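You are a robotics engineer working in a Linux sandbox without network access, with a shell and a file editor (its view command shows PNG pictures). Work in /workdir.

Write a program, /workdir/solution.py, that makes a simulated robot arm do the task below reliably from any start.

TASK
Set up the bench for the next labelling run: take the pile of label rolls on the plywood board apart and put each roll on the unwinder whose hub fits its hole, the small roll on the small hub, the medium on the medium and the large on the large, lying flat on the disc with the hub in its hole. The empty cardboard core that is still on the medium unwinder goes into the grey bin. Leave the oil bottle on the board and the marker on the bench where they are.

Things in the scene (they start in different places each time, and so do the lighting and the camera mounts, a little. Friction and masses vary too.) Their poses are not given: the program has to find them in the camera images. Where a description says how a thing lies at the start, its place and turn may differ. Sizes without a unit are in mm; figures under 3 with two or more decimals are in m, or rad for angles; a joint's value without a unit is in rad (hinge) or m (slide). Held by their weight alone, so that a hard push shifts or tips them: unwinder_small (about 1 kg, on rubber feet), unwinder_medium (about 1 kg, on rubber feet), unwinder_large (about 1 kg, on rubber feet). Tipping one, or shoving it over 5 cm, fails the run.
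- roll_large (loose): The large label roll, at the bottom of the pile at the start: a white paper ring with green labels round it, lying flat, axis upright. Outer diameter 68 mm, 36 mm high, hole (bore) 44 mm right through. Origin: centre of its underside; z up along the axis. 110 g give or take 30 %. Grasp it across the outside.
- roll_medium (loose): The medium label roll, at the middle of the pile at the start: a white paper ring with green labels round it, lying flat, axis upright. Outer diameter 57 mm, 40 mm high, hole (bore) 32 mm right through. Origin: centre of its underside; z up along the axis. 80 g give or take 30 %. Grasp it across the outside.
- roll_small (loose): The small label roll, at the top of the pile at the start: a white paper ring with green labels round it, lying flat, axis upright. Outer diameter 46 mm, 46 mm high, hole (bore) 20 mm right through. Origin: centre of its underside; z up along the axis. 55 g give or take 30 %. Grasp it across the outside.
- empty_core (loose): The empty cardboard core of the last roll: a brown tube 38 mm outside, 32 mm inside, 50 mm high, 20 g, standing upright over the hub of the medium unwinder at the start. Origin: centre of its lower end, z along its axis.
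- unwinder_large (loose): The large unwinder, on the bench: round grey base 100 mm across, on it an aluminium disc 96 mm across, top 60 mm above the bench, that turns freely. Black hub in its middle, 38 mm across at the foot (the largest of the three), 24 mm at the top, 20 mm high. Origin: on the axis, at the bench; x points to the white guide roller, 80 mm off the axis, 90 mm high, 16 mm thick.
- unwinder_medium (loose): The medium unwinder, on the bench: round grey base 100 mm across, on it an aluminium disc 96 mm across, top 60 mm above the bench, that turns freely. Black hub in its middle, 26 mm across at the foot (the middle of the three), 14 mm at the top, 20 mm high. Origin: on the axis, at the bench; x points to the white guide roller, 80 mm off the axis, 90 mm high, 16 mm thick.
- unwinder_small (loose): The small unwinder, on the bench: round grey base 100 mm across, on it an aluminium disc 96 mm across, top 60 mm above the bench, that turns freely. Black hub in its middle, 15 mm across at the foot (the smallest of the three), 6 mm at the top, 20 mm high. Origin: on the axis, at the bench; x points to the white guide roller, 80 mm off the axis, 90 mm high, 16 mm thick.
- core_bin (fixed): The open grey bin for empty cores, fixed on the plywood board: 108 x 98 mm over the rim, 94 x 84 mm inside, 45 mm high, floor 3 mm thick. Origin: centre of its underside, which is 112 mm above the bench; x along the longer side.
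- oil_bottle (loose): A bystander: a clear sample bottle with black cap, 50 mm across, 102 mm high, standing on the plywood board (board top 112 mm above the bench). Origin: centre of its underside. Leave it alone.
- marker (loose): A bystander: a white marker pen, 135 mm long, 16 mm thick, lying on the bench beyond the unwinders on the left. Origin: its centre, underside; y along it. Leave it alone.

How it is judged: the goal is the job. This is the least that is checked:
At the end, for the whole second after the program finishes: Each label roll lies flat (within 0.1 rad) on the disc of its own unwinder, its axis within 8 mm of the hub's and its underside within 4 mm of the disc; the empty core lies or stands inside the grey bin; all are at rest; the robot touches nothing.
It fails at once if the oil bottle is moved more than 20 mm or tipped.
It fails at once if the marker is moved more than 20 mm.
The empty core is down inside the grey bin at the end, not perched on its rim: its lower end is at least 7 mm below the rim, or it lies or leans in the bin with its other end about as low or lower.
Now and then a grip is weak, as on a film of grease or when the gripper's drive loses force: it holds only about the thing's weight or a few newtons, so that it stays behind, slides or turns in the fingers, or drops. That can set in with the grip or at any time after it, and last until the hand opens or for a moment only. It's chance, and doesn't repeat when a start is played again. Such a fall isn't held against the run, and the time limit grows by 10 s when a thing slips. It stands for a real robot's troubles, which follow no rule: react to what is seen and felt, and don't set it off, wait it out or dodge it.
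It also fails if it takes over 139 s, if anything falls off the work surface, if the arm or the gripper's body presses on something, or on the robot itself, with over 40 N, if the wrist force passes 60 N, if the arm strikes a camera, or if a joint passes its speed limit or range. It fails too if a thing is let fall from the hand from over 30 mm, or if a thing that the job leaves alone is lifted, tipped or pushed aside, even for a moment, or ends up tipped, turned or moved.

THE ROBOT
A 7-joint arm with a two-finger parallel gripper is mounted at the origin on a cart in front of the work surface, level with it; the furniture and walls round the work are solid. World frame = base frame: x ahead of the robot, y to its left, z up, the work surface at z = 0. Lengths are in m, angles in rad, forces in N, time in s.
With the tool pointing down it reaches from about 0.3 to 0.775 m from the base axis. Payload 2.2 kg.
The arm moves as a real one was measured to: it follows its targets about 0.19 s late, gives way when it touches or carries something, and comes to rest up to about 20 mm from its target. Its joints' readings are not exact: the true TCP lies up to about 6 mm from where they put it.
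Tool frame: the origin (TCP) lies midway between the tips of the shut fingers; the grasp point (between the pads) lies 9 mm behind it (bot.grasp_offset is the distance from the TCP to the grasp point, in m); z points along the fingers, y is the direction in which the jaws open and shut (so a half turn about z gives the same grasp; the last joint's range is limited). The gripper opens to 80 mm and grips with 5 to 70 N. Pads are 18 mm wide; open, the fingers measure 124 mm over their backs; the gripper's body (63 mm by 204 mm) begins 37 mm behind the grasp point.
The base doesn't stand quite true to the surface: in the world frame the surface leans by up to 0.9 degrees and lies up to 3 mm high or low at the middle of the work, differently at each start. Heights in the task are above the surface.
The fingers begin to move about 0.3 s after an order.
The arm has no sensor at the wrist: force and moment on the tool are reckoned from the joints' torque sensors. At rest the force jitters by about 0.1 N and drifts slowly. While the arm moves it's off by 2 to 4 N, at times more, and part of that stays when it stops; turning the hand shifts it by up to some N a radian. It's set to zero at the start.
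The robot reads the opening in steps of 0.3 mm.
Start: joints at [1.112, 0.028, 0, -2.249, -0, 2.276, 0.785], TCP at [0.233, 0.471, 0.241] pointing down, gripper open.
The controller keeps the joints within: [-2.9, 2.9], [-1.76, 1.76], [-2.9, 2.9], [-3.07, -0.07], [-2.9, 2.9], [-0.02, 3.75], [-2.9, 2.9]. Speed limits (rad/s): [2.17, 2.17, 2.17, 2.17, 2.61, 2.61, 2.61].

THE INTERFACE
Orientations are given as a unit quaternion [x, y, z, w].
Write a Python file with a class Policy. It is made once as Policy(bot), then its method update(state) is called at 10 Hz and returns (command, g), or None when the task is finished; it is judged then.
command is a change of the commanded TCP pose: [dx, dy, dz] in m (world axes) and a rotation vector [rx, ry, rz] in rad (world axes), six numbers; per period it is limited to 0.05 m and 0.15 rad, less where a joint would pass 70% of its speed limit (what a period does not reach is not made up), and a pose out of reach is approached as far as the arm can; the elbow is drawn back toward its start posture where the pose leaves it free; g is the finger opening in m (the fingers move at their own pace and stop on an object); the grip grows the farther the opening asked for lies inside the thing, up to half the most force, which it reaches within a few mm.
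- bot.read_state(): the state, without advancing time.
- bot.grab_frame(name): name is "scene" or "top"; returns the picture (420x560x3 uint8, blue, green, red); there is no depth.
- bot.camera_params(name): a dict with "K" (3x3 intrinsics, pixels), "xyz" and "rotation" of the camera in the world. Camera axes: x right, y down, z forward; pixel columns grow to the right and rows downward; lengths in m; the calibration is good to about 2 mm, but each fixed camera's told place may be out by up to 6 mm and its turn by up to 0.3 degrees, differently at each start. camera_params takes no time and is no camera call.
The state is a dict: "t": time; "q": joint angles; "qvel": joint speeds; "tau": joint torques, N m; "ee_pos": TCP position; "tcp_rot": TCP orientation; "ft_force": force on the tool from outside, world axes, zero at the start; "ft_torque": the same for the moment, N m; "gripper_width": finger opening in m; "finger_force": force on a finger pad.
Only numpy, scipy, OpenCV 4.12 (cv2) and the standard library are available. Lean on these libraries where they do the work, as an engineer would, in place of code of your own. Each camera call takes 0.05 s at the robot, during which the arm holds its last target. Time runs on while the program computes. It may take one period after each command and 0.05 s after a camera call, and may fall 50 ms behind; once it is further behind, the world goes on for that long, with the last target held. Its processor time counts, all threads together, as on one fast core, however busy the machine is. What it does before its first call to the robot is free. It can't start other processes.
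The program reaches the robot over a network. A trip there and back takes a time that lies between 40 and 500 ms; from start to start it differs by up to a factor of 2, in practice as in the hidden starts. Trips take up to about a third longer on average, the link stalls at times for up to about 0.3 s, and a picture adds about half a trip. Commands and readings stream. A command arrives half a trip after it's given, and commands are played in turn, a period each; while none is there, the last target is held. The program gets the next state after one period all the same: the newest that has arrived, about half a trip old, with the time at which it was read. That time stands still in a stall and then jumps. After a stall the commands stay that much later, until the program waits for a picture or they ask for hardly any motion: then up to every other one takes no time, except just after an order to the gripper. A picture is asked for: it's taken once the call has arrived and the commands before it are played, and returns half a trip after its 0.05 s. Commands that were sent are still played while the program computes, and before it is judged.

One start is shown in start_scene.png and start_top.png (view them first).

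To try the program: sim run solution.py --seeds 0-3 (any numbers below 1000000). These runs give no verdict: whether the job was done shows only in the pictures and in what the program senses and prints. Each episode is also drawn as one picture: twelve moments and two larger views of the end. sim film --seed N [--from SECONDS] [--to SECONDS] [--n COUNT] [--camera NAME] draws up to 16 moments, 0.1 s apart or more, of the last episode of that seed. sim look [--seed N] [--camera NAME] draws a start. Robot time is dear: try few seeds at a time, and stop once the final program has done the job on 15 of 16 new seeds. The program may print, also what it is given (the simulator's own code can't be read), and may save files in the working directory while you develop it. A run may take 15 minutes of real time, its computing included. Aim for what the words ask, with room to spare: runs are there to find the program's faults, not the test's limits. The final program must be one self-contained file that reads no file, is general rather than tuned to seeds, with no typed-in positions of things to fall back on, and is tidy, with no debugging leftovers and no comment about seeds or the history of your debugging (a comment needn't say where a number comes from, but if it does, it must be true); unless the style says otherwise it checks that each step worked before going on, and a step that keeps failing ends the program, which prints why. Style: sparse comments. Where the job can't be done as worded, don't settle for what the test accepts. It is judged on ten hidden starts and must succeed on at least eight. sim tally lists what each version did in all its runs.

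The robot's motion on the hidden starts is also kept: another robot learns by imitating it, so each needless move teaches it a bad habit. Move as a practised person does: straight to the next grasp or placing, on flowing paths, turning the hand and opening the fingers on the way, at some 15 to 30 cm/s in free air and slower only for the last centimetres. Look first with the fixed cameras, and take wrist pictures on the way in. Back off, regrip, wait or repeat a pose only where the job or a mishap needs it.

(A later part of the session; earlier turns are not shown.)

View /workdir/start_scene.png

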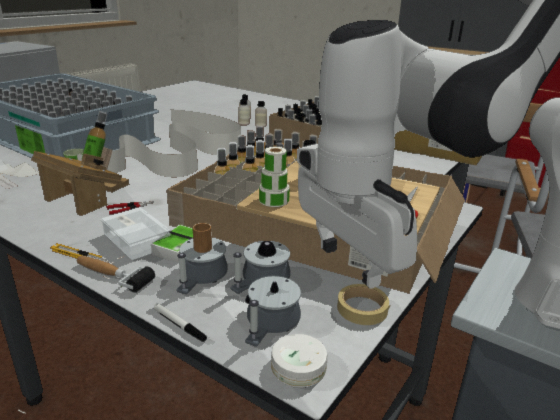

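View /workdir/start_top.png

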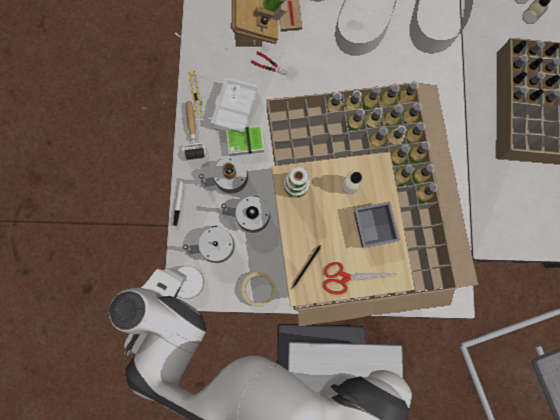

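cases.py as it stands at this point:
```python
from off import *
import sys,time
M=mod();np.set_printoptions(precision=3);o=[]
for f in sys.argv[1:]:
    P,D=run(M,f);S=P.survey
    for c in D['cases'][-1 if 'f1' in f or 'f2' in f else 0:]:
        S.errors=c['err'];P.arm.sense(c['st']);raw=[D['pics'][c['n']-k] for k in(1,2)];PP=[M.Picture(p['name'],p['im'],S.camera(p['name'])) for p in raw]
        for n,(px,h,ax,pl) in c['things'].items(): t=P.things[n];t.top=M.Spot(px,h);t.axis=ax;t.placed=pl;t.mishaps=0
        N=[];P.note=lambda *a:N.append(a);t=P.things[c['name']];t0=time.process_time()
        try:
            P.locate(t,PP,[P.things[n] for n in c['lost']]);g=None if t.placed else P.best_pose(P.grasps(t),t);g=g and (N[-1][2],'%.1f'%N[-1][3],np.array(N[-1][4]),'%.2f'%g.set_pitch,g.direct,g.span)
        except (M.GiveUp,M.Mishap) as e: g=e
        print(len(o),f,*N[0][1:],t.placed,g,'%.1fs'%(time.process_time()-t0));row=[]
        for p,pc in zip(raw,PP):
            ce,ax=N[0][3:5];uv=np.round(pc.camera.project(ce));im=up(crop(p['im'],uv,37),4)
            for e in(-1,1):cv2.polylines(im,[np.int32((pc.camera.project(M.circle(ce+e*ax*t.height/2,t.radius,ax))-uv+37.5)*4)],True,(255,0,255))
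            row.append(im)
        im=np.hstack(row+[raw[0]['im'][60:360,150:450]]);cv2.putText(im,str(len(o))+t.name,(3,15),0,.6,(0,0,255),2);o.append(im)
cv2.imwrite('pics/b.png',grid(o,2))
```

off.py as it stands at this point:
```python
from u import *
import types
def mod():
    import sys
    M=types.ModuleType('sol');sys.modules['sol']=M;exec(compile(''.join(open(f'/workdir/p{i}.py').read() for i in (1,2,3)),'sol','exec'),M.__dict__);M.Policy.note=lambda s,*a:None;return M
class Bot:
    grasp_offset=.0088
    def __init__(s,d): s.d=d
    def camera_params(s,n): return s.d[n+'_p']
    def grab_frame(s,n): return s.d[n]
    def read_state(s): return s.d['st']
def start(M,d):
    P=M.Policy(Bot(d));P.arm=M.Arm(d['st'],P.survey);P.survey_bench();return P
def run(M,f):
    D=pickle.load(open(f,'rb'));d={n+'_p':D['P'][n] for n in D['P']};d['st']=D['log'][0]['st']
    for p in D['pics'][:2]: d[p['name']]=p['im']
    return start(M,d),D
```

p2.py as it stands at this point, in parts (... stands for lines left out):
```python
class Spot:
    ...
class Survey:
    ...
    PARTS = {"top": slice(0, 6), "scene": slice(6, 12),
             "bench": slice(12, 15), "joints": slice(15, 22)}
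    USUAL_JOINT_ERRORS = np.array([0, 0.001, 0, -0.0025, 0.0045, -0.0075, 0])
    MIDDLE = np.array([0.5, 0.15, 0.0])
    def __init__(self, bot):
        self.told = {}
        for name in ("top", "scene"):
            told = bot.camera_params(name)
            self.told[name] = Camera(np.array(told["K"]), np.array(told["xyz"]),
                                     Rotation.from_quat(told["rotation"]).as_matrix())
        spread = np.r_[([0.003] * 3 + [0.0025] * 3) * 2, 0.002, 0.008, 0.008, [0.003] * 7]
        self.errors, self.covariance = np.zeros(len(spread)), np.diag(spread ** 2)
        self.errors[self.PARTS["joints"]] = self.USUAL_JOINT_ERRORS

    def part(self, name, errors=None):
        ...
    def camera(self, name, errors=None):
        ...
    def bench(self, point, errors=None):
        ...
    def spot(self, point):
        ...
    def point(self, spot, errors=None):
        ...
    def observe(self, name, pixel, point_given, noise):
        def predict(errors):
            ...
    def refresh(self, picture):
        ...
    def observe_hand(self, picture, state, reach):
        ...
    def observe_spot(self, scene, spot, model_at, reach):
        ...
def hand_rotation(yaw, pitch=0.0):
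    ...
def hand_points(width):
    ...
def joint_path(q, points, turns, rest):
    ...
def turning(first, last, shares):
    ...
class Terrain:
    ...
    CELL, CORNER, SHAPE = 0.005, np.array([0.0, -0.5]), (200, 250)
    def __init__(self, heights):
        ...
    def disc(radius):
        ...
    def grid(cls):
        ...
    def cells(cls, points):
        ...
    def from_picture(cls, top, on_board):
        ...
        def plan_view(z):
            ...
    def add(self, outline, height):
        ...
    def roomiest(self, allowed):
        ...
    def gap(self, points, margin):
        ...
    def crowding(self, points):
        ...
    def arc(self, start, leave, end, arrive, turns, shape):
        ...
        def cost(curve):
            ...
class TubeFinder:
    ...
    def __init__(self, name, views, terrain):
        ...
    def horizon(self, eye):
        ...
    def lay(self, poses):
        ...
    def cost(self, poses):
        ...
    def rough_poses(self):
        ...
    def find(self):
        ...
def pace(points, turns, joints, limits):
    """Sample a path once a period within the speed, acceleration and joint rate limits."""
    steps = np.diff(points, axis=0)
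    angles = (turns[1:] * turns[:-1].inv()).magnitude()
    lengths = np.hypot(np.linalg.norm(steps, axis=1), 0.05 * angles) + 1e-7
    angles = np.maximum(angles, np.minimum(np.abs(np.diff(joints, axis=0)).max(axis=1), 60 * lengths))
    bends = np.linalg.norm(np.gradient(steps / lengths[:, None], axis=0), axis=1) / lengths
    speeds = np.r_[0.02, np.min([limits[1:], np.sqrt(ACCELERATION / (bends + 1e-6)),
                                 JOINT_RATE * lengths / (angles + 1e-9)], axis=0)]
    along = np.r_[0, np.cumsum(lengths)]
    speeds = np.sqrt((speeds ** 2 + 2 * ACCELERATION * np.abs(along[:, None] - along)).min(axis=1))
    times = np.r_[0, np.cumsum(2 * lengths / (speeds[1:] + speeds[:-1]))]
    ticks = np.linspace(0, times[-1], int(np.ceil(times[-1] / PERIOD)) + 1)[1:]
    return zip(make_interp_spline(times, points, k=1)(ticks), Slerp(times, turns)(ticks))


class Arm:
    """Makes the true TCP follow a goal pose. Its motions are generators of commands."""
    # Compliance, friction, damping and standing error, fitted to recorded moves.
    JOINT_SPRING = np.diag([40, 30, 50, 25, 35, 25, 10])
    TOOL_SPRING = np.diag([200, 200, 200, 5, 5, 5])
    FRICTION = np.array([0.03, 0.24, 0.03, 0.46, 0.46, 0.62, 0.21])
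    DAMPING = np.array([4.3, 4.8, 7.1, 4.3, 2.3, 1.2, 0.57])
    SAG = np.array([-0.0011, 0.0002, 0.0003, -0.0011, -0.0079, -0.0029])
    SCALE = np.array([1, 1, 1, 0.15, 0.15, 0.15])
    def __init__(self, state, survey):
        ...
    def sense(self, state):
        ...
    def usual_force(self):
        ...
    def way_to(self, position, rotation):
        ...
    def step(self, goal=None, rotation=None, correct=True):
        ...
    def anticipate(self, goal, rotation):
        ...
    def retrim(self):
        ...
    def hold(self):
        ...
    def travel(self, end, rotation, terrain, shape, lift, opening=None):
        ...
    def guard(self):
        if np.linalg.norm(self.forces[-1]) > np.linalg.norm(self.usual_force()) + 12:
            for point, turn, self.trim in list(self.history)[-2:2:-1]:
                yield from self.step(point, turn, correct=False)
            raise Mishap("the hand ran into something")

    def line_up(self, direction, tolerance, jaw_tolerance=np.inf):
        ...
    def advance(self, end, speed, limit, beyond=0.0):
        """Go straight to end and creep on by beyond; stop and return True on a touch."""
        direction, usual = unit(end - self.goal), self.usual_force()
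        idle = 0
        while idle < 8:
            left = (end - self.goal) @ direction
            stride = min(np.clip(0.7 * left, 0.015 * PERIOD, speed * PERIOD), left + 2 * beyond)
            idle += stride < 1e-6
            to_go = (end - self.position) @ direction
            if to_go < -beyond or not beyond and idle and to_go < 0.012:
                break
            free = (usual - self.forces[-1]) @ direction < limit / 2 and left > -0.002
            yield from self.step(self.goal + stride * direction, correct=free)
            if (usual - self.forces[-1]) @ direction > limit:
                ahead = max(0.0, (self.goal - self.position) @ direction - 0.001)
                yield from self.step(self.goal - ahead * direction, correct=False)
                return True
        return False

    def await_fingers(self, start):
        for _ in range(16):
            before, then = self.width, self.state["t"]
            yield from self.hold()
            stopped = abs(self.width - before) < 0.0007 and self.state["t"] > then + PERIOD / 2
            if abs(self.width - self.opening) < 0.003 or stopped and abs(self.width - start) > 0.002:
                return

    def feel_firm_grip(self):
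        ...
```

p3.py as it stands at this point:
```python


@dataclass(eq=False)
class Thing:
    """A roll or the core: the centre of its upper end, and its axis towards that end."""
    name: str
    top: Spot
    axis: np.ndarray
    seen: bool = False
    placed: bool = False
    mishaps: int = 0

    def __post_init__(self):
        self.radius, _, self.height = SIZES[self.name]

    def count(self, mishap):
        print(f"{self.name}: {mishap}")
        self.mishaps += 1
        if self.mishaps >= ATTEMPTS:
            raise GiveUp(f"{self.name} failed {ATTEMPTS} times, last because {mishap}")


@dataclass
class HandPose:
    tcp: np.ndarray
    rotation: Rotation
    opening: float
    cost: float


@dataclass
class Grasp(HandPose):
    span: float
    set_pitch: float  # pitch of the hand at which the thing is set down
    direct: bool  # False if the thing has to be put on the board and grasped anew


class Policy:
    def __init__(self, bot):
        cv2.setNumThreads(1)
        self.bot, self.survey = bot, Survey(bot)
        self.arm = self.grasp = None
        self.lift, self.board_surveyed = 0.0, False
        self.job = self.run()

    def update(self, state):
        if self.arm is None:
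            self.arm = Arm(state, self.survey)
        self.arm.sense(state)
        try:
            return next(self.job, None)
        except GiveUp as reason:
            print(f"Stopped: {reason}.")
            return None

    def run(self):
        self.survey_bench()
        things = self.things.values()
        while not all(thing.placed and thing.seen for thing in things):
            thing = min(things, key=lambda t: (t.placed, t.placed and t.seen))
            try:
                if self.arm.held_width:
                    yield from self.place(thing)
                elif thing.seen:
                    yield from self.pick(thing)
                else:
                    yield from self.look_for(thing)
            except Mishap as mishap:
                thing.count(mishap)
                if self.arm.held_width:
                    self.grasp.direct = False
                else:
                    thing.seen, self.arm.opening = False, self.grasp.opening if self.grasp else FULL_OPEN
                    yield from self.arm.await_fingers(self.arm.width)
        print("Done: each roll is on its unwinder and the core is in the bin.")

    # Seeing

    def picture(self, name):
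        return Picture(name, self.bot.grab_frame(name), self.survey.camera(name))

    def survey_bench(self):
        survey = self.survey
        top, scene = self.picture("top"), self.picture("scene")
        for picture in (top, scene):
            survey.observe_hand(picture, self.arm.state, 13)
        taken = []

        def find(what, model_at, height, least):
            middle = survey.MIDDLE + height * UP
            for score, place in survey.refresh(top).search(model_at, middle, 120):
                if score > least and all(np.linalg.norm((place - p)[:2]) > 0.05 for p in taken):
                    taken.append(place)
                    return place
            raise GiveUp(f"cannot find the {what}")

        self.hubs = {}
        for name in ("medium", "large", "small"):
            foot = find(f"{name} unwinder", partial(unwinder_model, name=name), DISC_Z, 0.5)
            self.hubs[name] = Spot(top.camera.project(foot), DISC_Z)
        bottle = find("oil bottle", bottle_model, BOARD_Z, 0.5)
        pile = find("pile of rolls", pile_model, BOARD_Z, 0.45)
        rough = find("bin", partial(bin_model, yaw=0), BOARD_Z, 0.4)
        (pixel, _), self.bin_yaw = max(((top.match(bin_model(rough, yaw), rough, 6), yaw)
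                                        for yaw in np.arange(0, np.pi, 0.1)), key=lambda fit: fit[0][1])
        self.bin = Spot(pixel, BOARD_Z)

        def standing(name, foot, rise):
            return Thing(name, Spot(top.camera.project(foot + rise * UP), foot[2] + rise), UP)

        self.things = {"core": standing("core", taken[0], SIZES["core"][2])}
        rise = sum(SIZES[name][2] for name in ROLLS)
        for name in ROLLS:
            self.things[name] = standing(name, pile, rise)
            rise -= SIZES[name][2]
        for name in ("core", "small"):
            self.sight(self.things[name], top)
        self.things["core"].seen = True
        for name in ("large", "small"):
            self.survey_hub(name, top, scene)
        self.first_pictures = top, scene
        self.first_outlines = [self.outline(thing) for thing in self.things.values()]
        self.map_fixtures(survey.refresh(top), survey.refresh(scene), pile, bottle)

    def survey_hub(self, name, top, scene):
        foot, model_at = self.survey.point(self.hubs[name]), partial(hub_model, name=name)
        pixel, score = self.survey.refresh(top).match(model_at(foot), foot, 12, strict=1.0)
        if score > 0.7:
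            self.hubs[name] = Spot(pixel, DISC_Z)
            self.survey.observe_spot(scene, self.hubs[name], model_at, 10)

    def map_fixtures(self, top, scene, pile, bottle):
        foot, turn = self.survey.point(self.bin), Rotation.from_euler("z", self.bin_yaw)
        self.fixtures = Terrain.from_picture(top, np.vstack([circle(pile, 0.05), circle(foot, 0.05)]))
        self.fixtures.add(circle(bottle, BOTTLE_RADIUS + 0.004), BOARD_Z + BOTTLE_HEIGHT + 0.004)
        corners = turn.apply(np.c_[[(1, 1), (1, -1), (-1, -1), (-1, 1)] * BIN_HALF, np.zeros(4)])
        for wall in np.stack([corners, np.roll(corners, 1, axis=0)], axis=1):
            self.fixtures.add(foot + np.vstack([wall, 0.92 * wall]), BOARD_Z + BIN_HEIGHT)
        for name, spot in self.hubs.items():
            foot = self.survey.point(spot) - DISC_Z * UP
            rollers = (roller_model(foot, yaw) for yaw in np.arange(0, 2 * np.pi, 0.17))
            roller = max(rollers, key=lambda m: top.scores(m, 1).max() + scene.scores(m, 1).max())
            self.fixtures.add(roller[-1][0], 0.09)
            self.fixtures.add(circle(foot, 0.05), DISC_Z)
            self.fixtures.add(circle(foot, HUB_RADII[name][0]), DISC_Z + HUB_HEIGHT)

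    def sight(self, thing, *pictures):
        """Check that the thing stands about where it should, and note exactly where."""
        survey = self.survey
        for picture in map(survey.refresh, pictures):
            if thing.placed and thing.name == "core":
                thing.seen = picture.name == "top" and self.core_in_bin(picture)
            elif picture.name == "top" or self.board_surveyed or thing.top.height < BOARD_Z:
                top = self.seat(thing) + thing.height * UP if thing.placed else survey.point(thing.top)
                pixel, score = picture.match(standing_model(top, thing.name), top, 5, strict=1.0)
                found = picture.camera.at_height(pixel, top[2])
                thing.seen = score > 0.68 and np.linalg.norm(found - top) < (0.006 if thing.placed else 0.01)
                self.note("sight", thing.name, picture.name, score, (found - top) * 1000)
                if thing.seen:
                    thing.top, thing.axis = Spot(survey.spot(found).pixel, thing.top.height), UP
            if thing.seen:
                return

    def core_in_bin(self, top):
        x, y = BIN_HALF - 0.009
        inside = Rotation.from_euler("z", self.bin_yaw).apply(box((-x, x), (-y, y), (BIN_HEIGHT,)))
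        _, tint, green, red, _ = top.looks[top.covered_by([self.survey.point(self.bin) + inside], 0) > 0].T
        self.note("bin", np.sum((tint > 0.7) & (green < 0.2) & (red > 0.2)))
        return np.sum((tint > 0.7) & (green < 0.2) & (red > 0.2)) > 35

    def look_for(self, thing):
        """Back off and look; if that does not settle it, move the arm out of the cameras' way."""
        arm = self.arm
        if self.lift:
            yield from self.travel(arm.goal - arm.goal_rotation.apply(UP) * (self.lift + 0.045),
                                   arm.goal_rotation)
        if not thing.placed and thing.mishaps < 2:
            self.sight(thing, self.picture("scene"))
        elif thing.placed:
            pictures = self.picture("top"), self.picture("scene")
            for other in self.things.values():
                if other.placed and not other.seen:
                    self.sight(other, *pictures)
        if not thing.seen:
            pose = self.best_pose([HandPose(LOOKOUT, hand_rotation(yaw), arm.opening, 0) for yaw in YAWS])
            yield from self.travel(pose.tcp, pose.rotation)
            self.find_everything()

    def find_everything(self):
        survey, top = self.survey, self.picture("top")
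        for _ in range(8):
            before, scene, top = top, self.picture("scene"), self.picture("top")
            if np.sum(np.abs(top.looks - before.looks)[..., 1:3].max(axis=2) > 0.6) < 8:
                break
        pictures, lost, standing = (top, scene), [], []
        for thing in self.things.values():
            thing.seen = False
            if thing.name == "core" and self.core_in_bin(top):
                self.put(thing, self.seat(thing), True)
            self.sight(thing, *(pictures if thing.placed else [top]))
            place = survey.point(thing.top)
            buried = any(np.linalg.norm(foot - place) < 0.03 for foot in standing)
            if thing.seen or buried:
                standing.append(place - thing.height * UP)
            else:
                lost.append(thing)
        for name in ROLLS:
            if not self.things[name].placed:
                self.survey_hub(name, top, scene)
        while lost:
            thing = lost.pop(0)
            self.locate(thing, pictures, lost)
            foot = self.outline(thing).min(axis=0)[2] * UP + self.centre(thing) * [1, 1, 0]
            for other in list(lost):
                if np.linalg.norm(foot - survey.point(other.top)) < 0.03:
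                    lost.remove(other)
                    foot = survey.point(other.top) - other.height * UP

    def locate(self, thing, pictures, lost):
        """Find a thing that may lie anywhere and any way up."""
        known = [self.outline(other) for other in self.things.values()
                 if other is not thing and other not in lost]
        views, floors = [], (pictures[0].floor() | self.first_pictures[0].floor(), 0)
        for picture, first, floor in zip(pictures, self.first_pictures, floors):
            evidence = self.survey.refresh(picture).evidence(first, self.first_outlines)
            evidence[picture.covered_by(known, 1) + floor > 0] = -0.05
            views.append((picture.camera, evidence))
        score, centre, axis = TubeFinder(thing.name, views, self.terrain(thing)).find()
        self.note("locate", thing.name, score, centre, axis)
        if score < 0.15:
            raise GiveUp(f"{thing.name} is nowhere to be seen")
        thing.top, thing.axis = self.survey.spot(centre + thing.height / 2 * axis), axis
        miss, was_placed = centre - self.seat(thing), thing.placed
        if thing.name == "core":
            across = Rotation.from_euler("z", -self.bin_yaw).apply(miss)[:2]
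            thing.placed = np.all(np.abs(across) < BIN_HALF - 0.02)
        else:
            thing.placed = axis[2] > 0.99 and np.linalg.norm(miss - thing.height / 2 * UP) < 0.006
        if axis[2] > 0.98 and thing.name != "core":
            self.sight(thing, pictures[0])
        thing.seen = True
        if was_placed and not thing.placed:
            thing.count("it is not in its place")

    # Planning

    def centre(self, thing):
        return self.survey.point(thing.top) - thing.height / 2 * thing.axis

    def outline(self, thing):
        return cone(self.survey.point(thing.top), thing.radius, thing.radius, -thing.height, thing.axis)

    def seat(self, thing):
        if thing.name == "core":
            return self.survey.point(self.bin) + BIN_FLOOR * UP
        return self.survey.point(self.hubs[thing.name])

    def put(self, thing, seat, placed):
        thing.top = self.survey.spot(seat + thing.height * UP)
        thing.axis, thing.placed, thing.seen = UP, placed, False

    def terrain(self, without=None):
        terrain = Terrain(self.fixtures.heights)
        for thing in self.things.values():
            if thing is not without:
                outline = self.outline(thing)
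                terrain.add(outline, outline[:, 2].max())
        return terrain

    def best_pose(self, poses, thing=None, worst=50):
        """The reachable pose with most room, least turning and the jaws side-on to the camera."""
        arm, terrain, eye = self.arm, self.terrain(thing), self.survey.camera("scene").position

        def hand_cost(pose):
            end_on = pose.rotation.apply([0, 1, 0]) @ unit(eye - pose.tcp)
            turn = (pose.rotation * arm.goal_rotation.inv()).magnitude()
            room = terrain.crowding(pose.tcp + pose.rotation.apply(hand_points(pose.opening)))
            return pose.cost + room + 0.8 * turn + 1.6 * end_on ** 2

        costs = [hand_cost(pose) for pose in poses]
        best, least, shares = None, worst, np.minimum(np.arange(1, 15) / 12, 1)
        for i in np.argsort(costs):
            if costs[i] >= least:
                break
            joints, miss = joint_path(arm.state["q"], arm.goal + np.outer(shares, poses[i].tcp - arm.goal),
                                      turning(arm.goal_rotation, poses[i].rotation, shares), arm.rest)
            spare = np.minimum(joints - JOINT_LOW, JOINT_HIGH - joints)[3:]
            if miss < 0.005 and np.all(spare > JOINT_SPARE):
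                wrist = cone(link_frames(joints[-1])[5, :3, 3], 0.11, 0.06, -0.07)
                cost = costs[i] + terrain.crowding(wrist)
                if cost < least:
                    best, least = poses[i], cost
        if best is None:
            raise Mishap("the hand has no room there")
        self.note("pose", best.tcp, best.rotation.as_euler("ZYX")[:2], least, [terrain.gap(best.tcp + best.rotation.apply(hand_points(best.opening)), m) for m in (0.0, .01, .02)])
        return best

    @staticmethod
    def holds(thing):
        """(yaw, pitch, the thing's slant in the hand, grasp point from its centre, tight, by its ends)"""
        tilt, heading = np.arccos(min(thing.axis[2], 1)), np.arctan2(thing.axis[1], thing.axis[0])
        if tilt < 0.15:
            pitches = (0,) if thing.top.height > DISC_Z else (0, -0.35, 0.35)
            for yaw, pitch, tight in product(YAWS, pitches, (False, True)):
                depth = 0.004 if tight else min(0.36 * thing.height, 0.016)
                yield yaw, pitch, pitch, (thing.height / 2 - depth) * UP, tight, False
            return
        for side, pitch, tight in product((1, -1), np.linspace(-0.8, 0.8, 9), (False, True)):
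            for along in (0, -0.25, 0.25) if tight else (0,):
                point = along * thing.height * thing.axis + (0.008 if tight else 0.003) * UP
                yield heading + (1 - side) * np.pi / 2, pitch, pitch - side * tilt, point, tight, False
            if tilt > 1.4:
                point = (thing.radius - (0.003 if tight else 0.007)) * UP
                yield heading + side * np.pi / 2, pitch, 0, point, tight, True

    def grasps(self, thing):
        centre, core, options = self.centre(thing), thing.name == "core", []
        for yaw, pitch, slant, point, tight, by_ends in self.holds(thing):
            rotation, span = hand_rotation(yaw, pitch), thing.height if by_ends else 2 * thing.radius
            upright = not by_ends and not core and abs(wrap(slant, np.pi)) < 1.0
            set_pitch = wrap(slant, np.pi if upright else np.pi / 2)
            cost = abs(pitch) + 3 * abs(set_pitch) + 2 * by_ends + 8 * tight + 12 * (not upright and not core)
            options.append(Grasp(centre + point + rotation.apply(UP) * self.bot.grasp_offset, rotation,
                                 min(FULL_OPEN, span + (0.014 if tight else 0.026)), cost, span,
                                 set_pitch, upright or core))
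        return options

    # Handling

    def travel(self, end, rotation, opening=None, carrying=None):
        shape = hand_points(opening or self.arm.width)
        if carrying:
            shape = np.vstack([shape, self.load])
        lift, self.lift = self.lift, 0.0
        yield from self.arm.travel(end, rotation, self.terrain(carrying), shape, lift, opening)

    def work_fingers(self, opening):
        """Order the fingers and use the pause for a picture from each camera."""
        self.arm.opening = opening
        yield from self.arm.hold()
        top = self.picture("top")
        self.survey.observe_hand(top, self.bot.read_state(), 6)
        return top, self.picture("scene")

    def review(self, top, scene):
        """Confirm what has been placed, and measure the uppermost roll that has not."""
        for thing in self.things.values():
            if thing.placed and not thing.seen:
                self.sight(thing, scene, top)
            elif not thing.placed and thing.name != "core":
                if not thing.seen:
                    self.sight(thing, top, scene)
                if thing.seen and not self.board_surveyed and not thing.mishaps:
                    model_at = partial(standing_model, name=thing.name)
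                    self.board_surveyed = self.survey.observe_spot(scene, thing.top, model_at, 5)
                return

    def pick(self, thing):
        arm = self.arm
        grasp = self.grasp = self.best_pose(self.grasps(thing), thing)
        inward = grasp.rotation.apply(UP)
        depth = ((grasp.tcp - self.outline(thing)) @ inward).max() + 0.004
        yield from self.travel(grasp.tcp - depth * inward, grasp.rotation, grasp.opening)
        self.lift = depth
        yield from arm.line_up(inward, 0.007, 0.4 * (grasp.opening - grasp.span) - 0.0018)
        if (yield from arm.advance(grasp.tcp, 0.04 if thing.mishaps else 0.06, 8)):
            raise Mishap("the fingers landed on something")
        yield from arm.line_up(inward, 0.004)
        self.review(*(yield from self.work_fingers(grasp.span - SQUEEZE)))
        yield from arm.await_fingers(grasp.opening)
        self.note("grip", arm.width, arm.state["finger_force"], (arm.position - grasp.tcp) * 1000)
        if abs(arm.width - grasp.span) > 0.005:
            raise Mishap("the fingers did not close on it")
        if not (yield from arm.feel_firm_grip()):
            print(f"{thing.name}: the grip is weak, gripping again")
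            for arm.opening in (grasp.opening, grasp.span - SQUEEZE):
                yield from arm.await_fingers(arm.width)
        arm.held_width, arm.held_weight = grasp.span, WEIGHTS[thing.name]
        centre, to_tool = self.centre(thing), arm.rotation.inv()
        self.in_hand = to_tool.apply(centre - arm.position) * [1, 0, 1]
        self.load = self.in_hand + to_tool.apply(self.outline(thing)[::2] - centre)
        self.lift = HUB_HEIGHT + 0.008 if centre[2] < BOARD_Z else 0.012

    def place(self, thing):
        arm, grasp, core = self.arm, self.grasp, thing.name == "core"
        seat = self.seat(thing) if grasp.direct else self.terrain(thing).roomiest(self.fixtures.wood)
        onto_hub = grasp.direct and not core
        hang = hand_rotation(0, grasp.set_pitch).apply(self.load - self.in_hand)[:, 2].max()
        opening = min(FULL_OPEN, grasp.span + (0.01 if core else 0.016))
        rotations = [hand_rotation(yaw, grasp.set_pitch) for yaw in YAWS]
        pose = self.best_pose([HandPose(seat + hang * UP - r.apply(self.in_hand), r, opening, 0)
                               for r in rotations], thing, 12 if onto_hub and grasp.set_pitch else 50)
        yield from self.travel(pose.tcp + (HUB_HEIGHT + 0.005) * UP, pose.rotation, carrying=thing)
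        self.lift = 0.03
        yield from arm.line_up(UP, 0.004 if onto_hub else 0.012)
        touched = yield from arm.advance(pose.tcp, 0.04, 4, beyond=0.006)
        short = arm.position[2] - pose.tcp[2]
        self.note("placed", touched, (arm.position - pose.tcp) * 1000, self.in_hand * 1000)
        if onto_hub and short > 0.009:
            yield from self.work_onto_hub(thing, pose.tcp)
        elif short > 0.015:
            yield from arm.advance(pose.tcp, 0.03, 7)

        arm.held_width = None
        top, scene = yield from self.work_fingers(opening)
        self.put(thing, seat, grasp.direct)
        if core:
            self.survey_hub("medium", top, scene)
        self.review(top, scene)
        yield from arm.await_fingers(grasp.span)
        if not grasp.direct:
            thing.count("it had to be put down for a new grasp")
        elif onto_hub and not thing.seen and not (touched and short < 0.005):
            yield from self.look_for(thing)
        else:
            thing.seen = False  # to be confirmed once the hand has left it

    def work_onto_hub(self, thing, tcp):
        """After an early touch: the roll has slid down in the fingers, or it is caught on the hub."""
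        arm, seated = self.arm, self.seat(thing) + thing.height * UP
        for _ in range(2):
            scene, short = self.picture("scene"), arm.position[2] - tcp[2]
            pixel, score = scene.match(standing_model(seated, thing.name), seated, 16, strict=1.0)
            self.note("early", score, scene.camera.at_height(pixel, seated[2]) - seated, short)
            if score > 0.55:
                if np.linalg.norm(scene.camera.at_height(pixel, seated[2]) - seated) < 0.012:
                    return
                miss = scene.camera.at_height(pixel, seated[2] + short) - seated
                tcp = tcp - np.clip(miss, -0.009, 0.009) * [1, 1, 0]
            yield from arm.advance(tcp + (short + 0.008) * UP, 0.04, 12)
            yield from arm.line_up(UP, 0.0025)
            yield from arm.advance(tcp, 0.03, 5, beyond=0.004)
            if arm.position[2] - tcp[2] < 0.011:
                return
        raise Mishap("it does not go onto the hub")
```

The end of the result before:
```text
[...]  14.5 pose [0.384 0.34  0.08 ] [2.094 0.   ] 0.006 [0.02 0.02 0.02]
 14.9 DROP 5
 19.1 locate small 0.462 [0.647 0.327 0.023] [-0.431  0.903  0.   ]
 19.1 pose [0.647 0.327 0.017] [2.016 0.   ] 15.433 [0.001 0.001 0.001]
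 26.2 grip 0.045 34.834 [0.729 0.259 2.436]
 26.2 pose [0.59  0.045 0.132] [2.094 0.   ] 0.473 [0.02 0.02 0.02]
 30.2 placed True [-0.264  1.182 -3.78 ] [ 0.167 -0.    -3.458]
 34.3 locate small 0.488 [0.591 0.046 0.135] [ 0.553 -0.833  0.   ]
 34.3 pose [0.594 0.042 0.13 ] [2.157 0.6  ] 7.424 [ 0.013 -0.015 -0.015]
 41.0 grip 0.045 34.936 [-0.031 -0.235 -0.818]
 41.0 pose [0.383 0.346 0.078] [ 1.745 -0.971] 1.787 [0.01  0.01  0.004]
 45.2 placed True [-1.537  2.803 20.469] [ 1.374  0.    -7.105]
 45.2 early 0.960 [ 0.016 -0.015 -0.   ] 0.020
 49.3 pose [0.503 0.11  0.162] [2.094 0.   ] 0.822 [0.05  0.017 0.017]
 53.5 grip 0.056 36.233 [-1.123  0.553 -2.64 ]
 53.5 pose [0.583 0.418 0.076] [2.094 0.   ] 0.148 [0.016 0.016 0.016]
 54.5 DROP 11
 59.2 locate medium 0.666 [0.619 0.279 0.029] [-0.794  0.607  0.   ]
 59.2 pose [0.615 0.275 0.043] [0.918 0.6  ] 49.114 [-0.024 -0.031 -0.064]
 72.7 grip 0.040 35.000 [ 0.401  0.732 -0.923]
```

```bash
cd /workdir; mkdir -p data/f4; cp data/r1[145].pkl data/f4; python3 - <<'E'
def rep(s,a,b):
    assert a in s,a
    return s.replace(a,b)
s=open('p2.py').read()
s=rep(s,"0.0002, 0.0003, -0.0011","0.0002, 0.0018, -0.0011")
s=rep(s,"    # Compliance, friction, damping and standing error, fitted to recorded moves.\n","    # A rough model of the arm's compliance, friction, damping and standing error.\n")
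s=rep(s,'''            for point, turn, self.trim in list(self.history)[-2:2:-1]:
''','''            for point, turn, trim in list(self.history)[-2:2:-1]:
                self.trim = trim
''')
a=s.index("        idle = 0\n");b=s.index("    def await_fingers")
s=s[:a]+'''        idle = 0
        while idle < 8:
            left, to_go = (end - self.goal) @ direction, (end - self.position) @ direction
            push = (usual - self.forces[-1]) @ direction
            stalled = left < -0.008 and to_go - left > 0.008 and self.speed < 0.003
            if push > limit or stalled:
                yield from self.step(self.goal - max(0.0, to_go - left - 0.001) * direction, correct=False)
                return True
            stride = min(np.clip(0.7 * left, 0.015 * PERIOD, speed * PERIOD), left + 2 * beyond)
            idle += stride < 1e-6
            if to_go < -beyond or not beyond and idle and to_go < 0.012:
                break
            yield from self.step(self.goal + stride * direction, correct=push < limit / 2 and left > -0.002)
        return False

'''+s[b:]
open('p2.py','w').write(s)
s=open('p3.py').read()
s=rep(s,"score < 0.15","score < 0.05")
s=rep(s,'''            for arm.opening in (grasp.opening, grasp.span - SQUEEZE):
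''','''            for opening in (grasp.opening, grasp.span - SQUEEZE):
                arm.opening = opening
''')
s=rep(s,'''                thing.seen = score > 0.68 and np.linalg.norm(found - top) < (0.006 if thing.placed else 0.01)
''','''                play = 0.006 if thing.placed else 0.01
                thing.seen = score > 0.68 and np.linalg.norm(found - top) < play
''')
s=rep(s,"            cost = abs(pitch) + 3 * abs(set_pitch) + 2 * by_ends + 8 * tight + 12 * (not upright and not core)","            direct = upright or core\n            cost = abs(pitch) + 3 * abs(set_pitch) + 2 * by_ends + 8 * tight + 12 * (not direct)")
s=rep(s,"set_pitch, upright or core))","set_pitch, direct))")
s=rep(s,'''        self.arm = self.grasp = None
''','''        self.things, self.hubs = {}, {}
        self.bin = self.bin_yaw = self.fixtures = self.first_pictures = self.first_outlines = None
        self.arm = self.grasp = self.in_hand = self.load = None
''')
s=rep(s,"        self.hubs = {}\n        for name in (","        for name in (")
s=rep(s,"thing.seen, self.arm.opening = False, self.grasp","thing.seen = False\n                    self.arm.opening = self.grasp")
s=rep(s,'"""(yaw, pitch, the thing\'s slant in the hand, grasp point from its centre, tight, by its ends)"""','"""Yields (yaw, pitch, slant in the hand, grasp point from the centre, tight, by its ends)."""')
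open('p3.py','w').write(s)
E
python3 cases.py data/f4/r14.pkl data/f4/r15.pkl | cut -c1-210; python3 - <<'E'
from off import *
M=mod();P,D=run(M,'data/f4/r15.pkl');l=D['log'][-1];q=l['st']['q'];print(q)
for y in (0,.9,1.5,2):
    j,m=M.joint_path(q,l['goal']+np.outer(np.minimum(np.arange(1,15)/12,1),[.59,.045,.14]-l['goal']),M.turning(R.from_quat(l['grot']),M.hand_rotation(y),np.minimum(np.arange(1,15)/12,1)),P.arm.rest);print(y,m,j[-1],np.minimum(j-M.JOINT_LOW,M.JOINT_HIGH-j)[3:].min(0))
for n in('core','small'):P.put(P.things[n],P.seat(P.things[n]),True)
print(P.terrain(P.things['medium']).roomiest(P.fixtures.wood))
E
```

View /workdir/pics/b.png

```text
0 data/f4/r14.pkl small 0.3851467508493972 [ 0.542 -0.046  0.135] [0.786 0.618 0.   ] False (array([0.667, 0.   ]), '42.8', array([-0.008, -0.023, -0.054]), '0.00', False, 0.046) 1.6s
1 data/f4/r14.pkl small 0.7937138969449451 [0.576 0.16  0.135] [0.051 0.999 0.   ] False (array([1.52, 0.8 ]), '4.3', array([0.013, 0.013, 0.013]), '-0.77', np.True_, 0.046) 1.4s
2 data/f4/r14.pkl medium 0.8602891766614436 [0.629 0.107 0.132] [ 0. -0.  1.] False (array([1.92, 0.  ]), '0.8', array([0.017, 0.017, 0.017]), '0.00', True, 0.057) 1.0s
3 data/f4/r14.pkl large 0.14034158761276758 [0.426 0.243 0.017] [ 0. -0.  1.] False the hand has no room there 1.5s
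4 data/f4/r15.pkl small 0.46247451818542434 [0.647 0.327 0.023] [-0.431  0.903  0.   ] False (array([2.016, 0.   ]), '16.1', array([0.001, 0.001, 0.001]), '0.00', False, 0.046) 1.5s
5 data/f4/r15.pkl small 0.48812945927442114 [0.591 0.046 0.135] [ 0.553 -0.833  0.   ] False (array([2.157, 0.6  ]), '7.9', array([ 0.013, -0.015, -0.015]), '-0.97', np.True_, 0.046) 1.4s
6 data/f4/r15.pkl medium 0.6657925024806238 [0.619 0.279 0.029] [-0.794  0.607  0.   ] False (array([0.918, 0.4  ]), '48.5', array([-0.023, -0.032, -0.066]), '0.00', False, 0.04) 1.5s
[ 0.5332  1.4538 -0.1368 -0.3775 -0.1127  1.2733  0.3366]
0 0.0001311824758201898 [ 0.2229  2.1425  0.2224  1.1276 -0.2172  1.0366  0.7746] [ 2.5425 -0.3873  2.6776 -1.7303  2.6828  1.0028  2.1128]
0.9 4.9407172850333605e-05 [ 0.1336  2.1536  0.0866  1.1289 -0.0845  1.028  -0.0725] [ 2.5385 -0.3963  2.7916 -1.7321  2.7838  1.0265  2.6882]
1.5 2.3352253390296643e-05 [ 0.0699  2.1556 -0.0093  1.1292  0.0091  1.0265 -0.6348] [ 2.5371 -0.3982  2.7608 -1.7334  2.7776  1.0424  2.2652]
2 4.594746841841663e-06 [ 0.0152  2.1534 -0.0918  1.1289  0.0895  1.0282 -1.1024] [ 2.5363 -0.3968  2.7301 -1.7344  2.7717  1.0482  1.7972]
[0.59  0.045 0.112]
```

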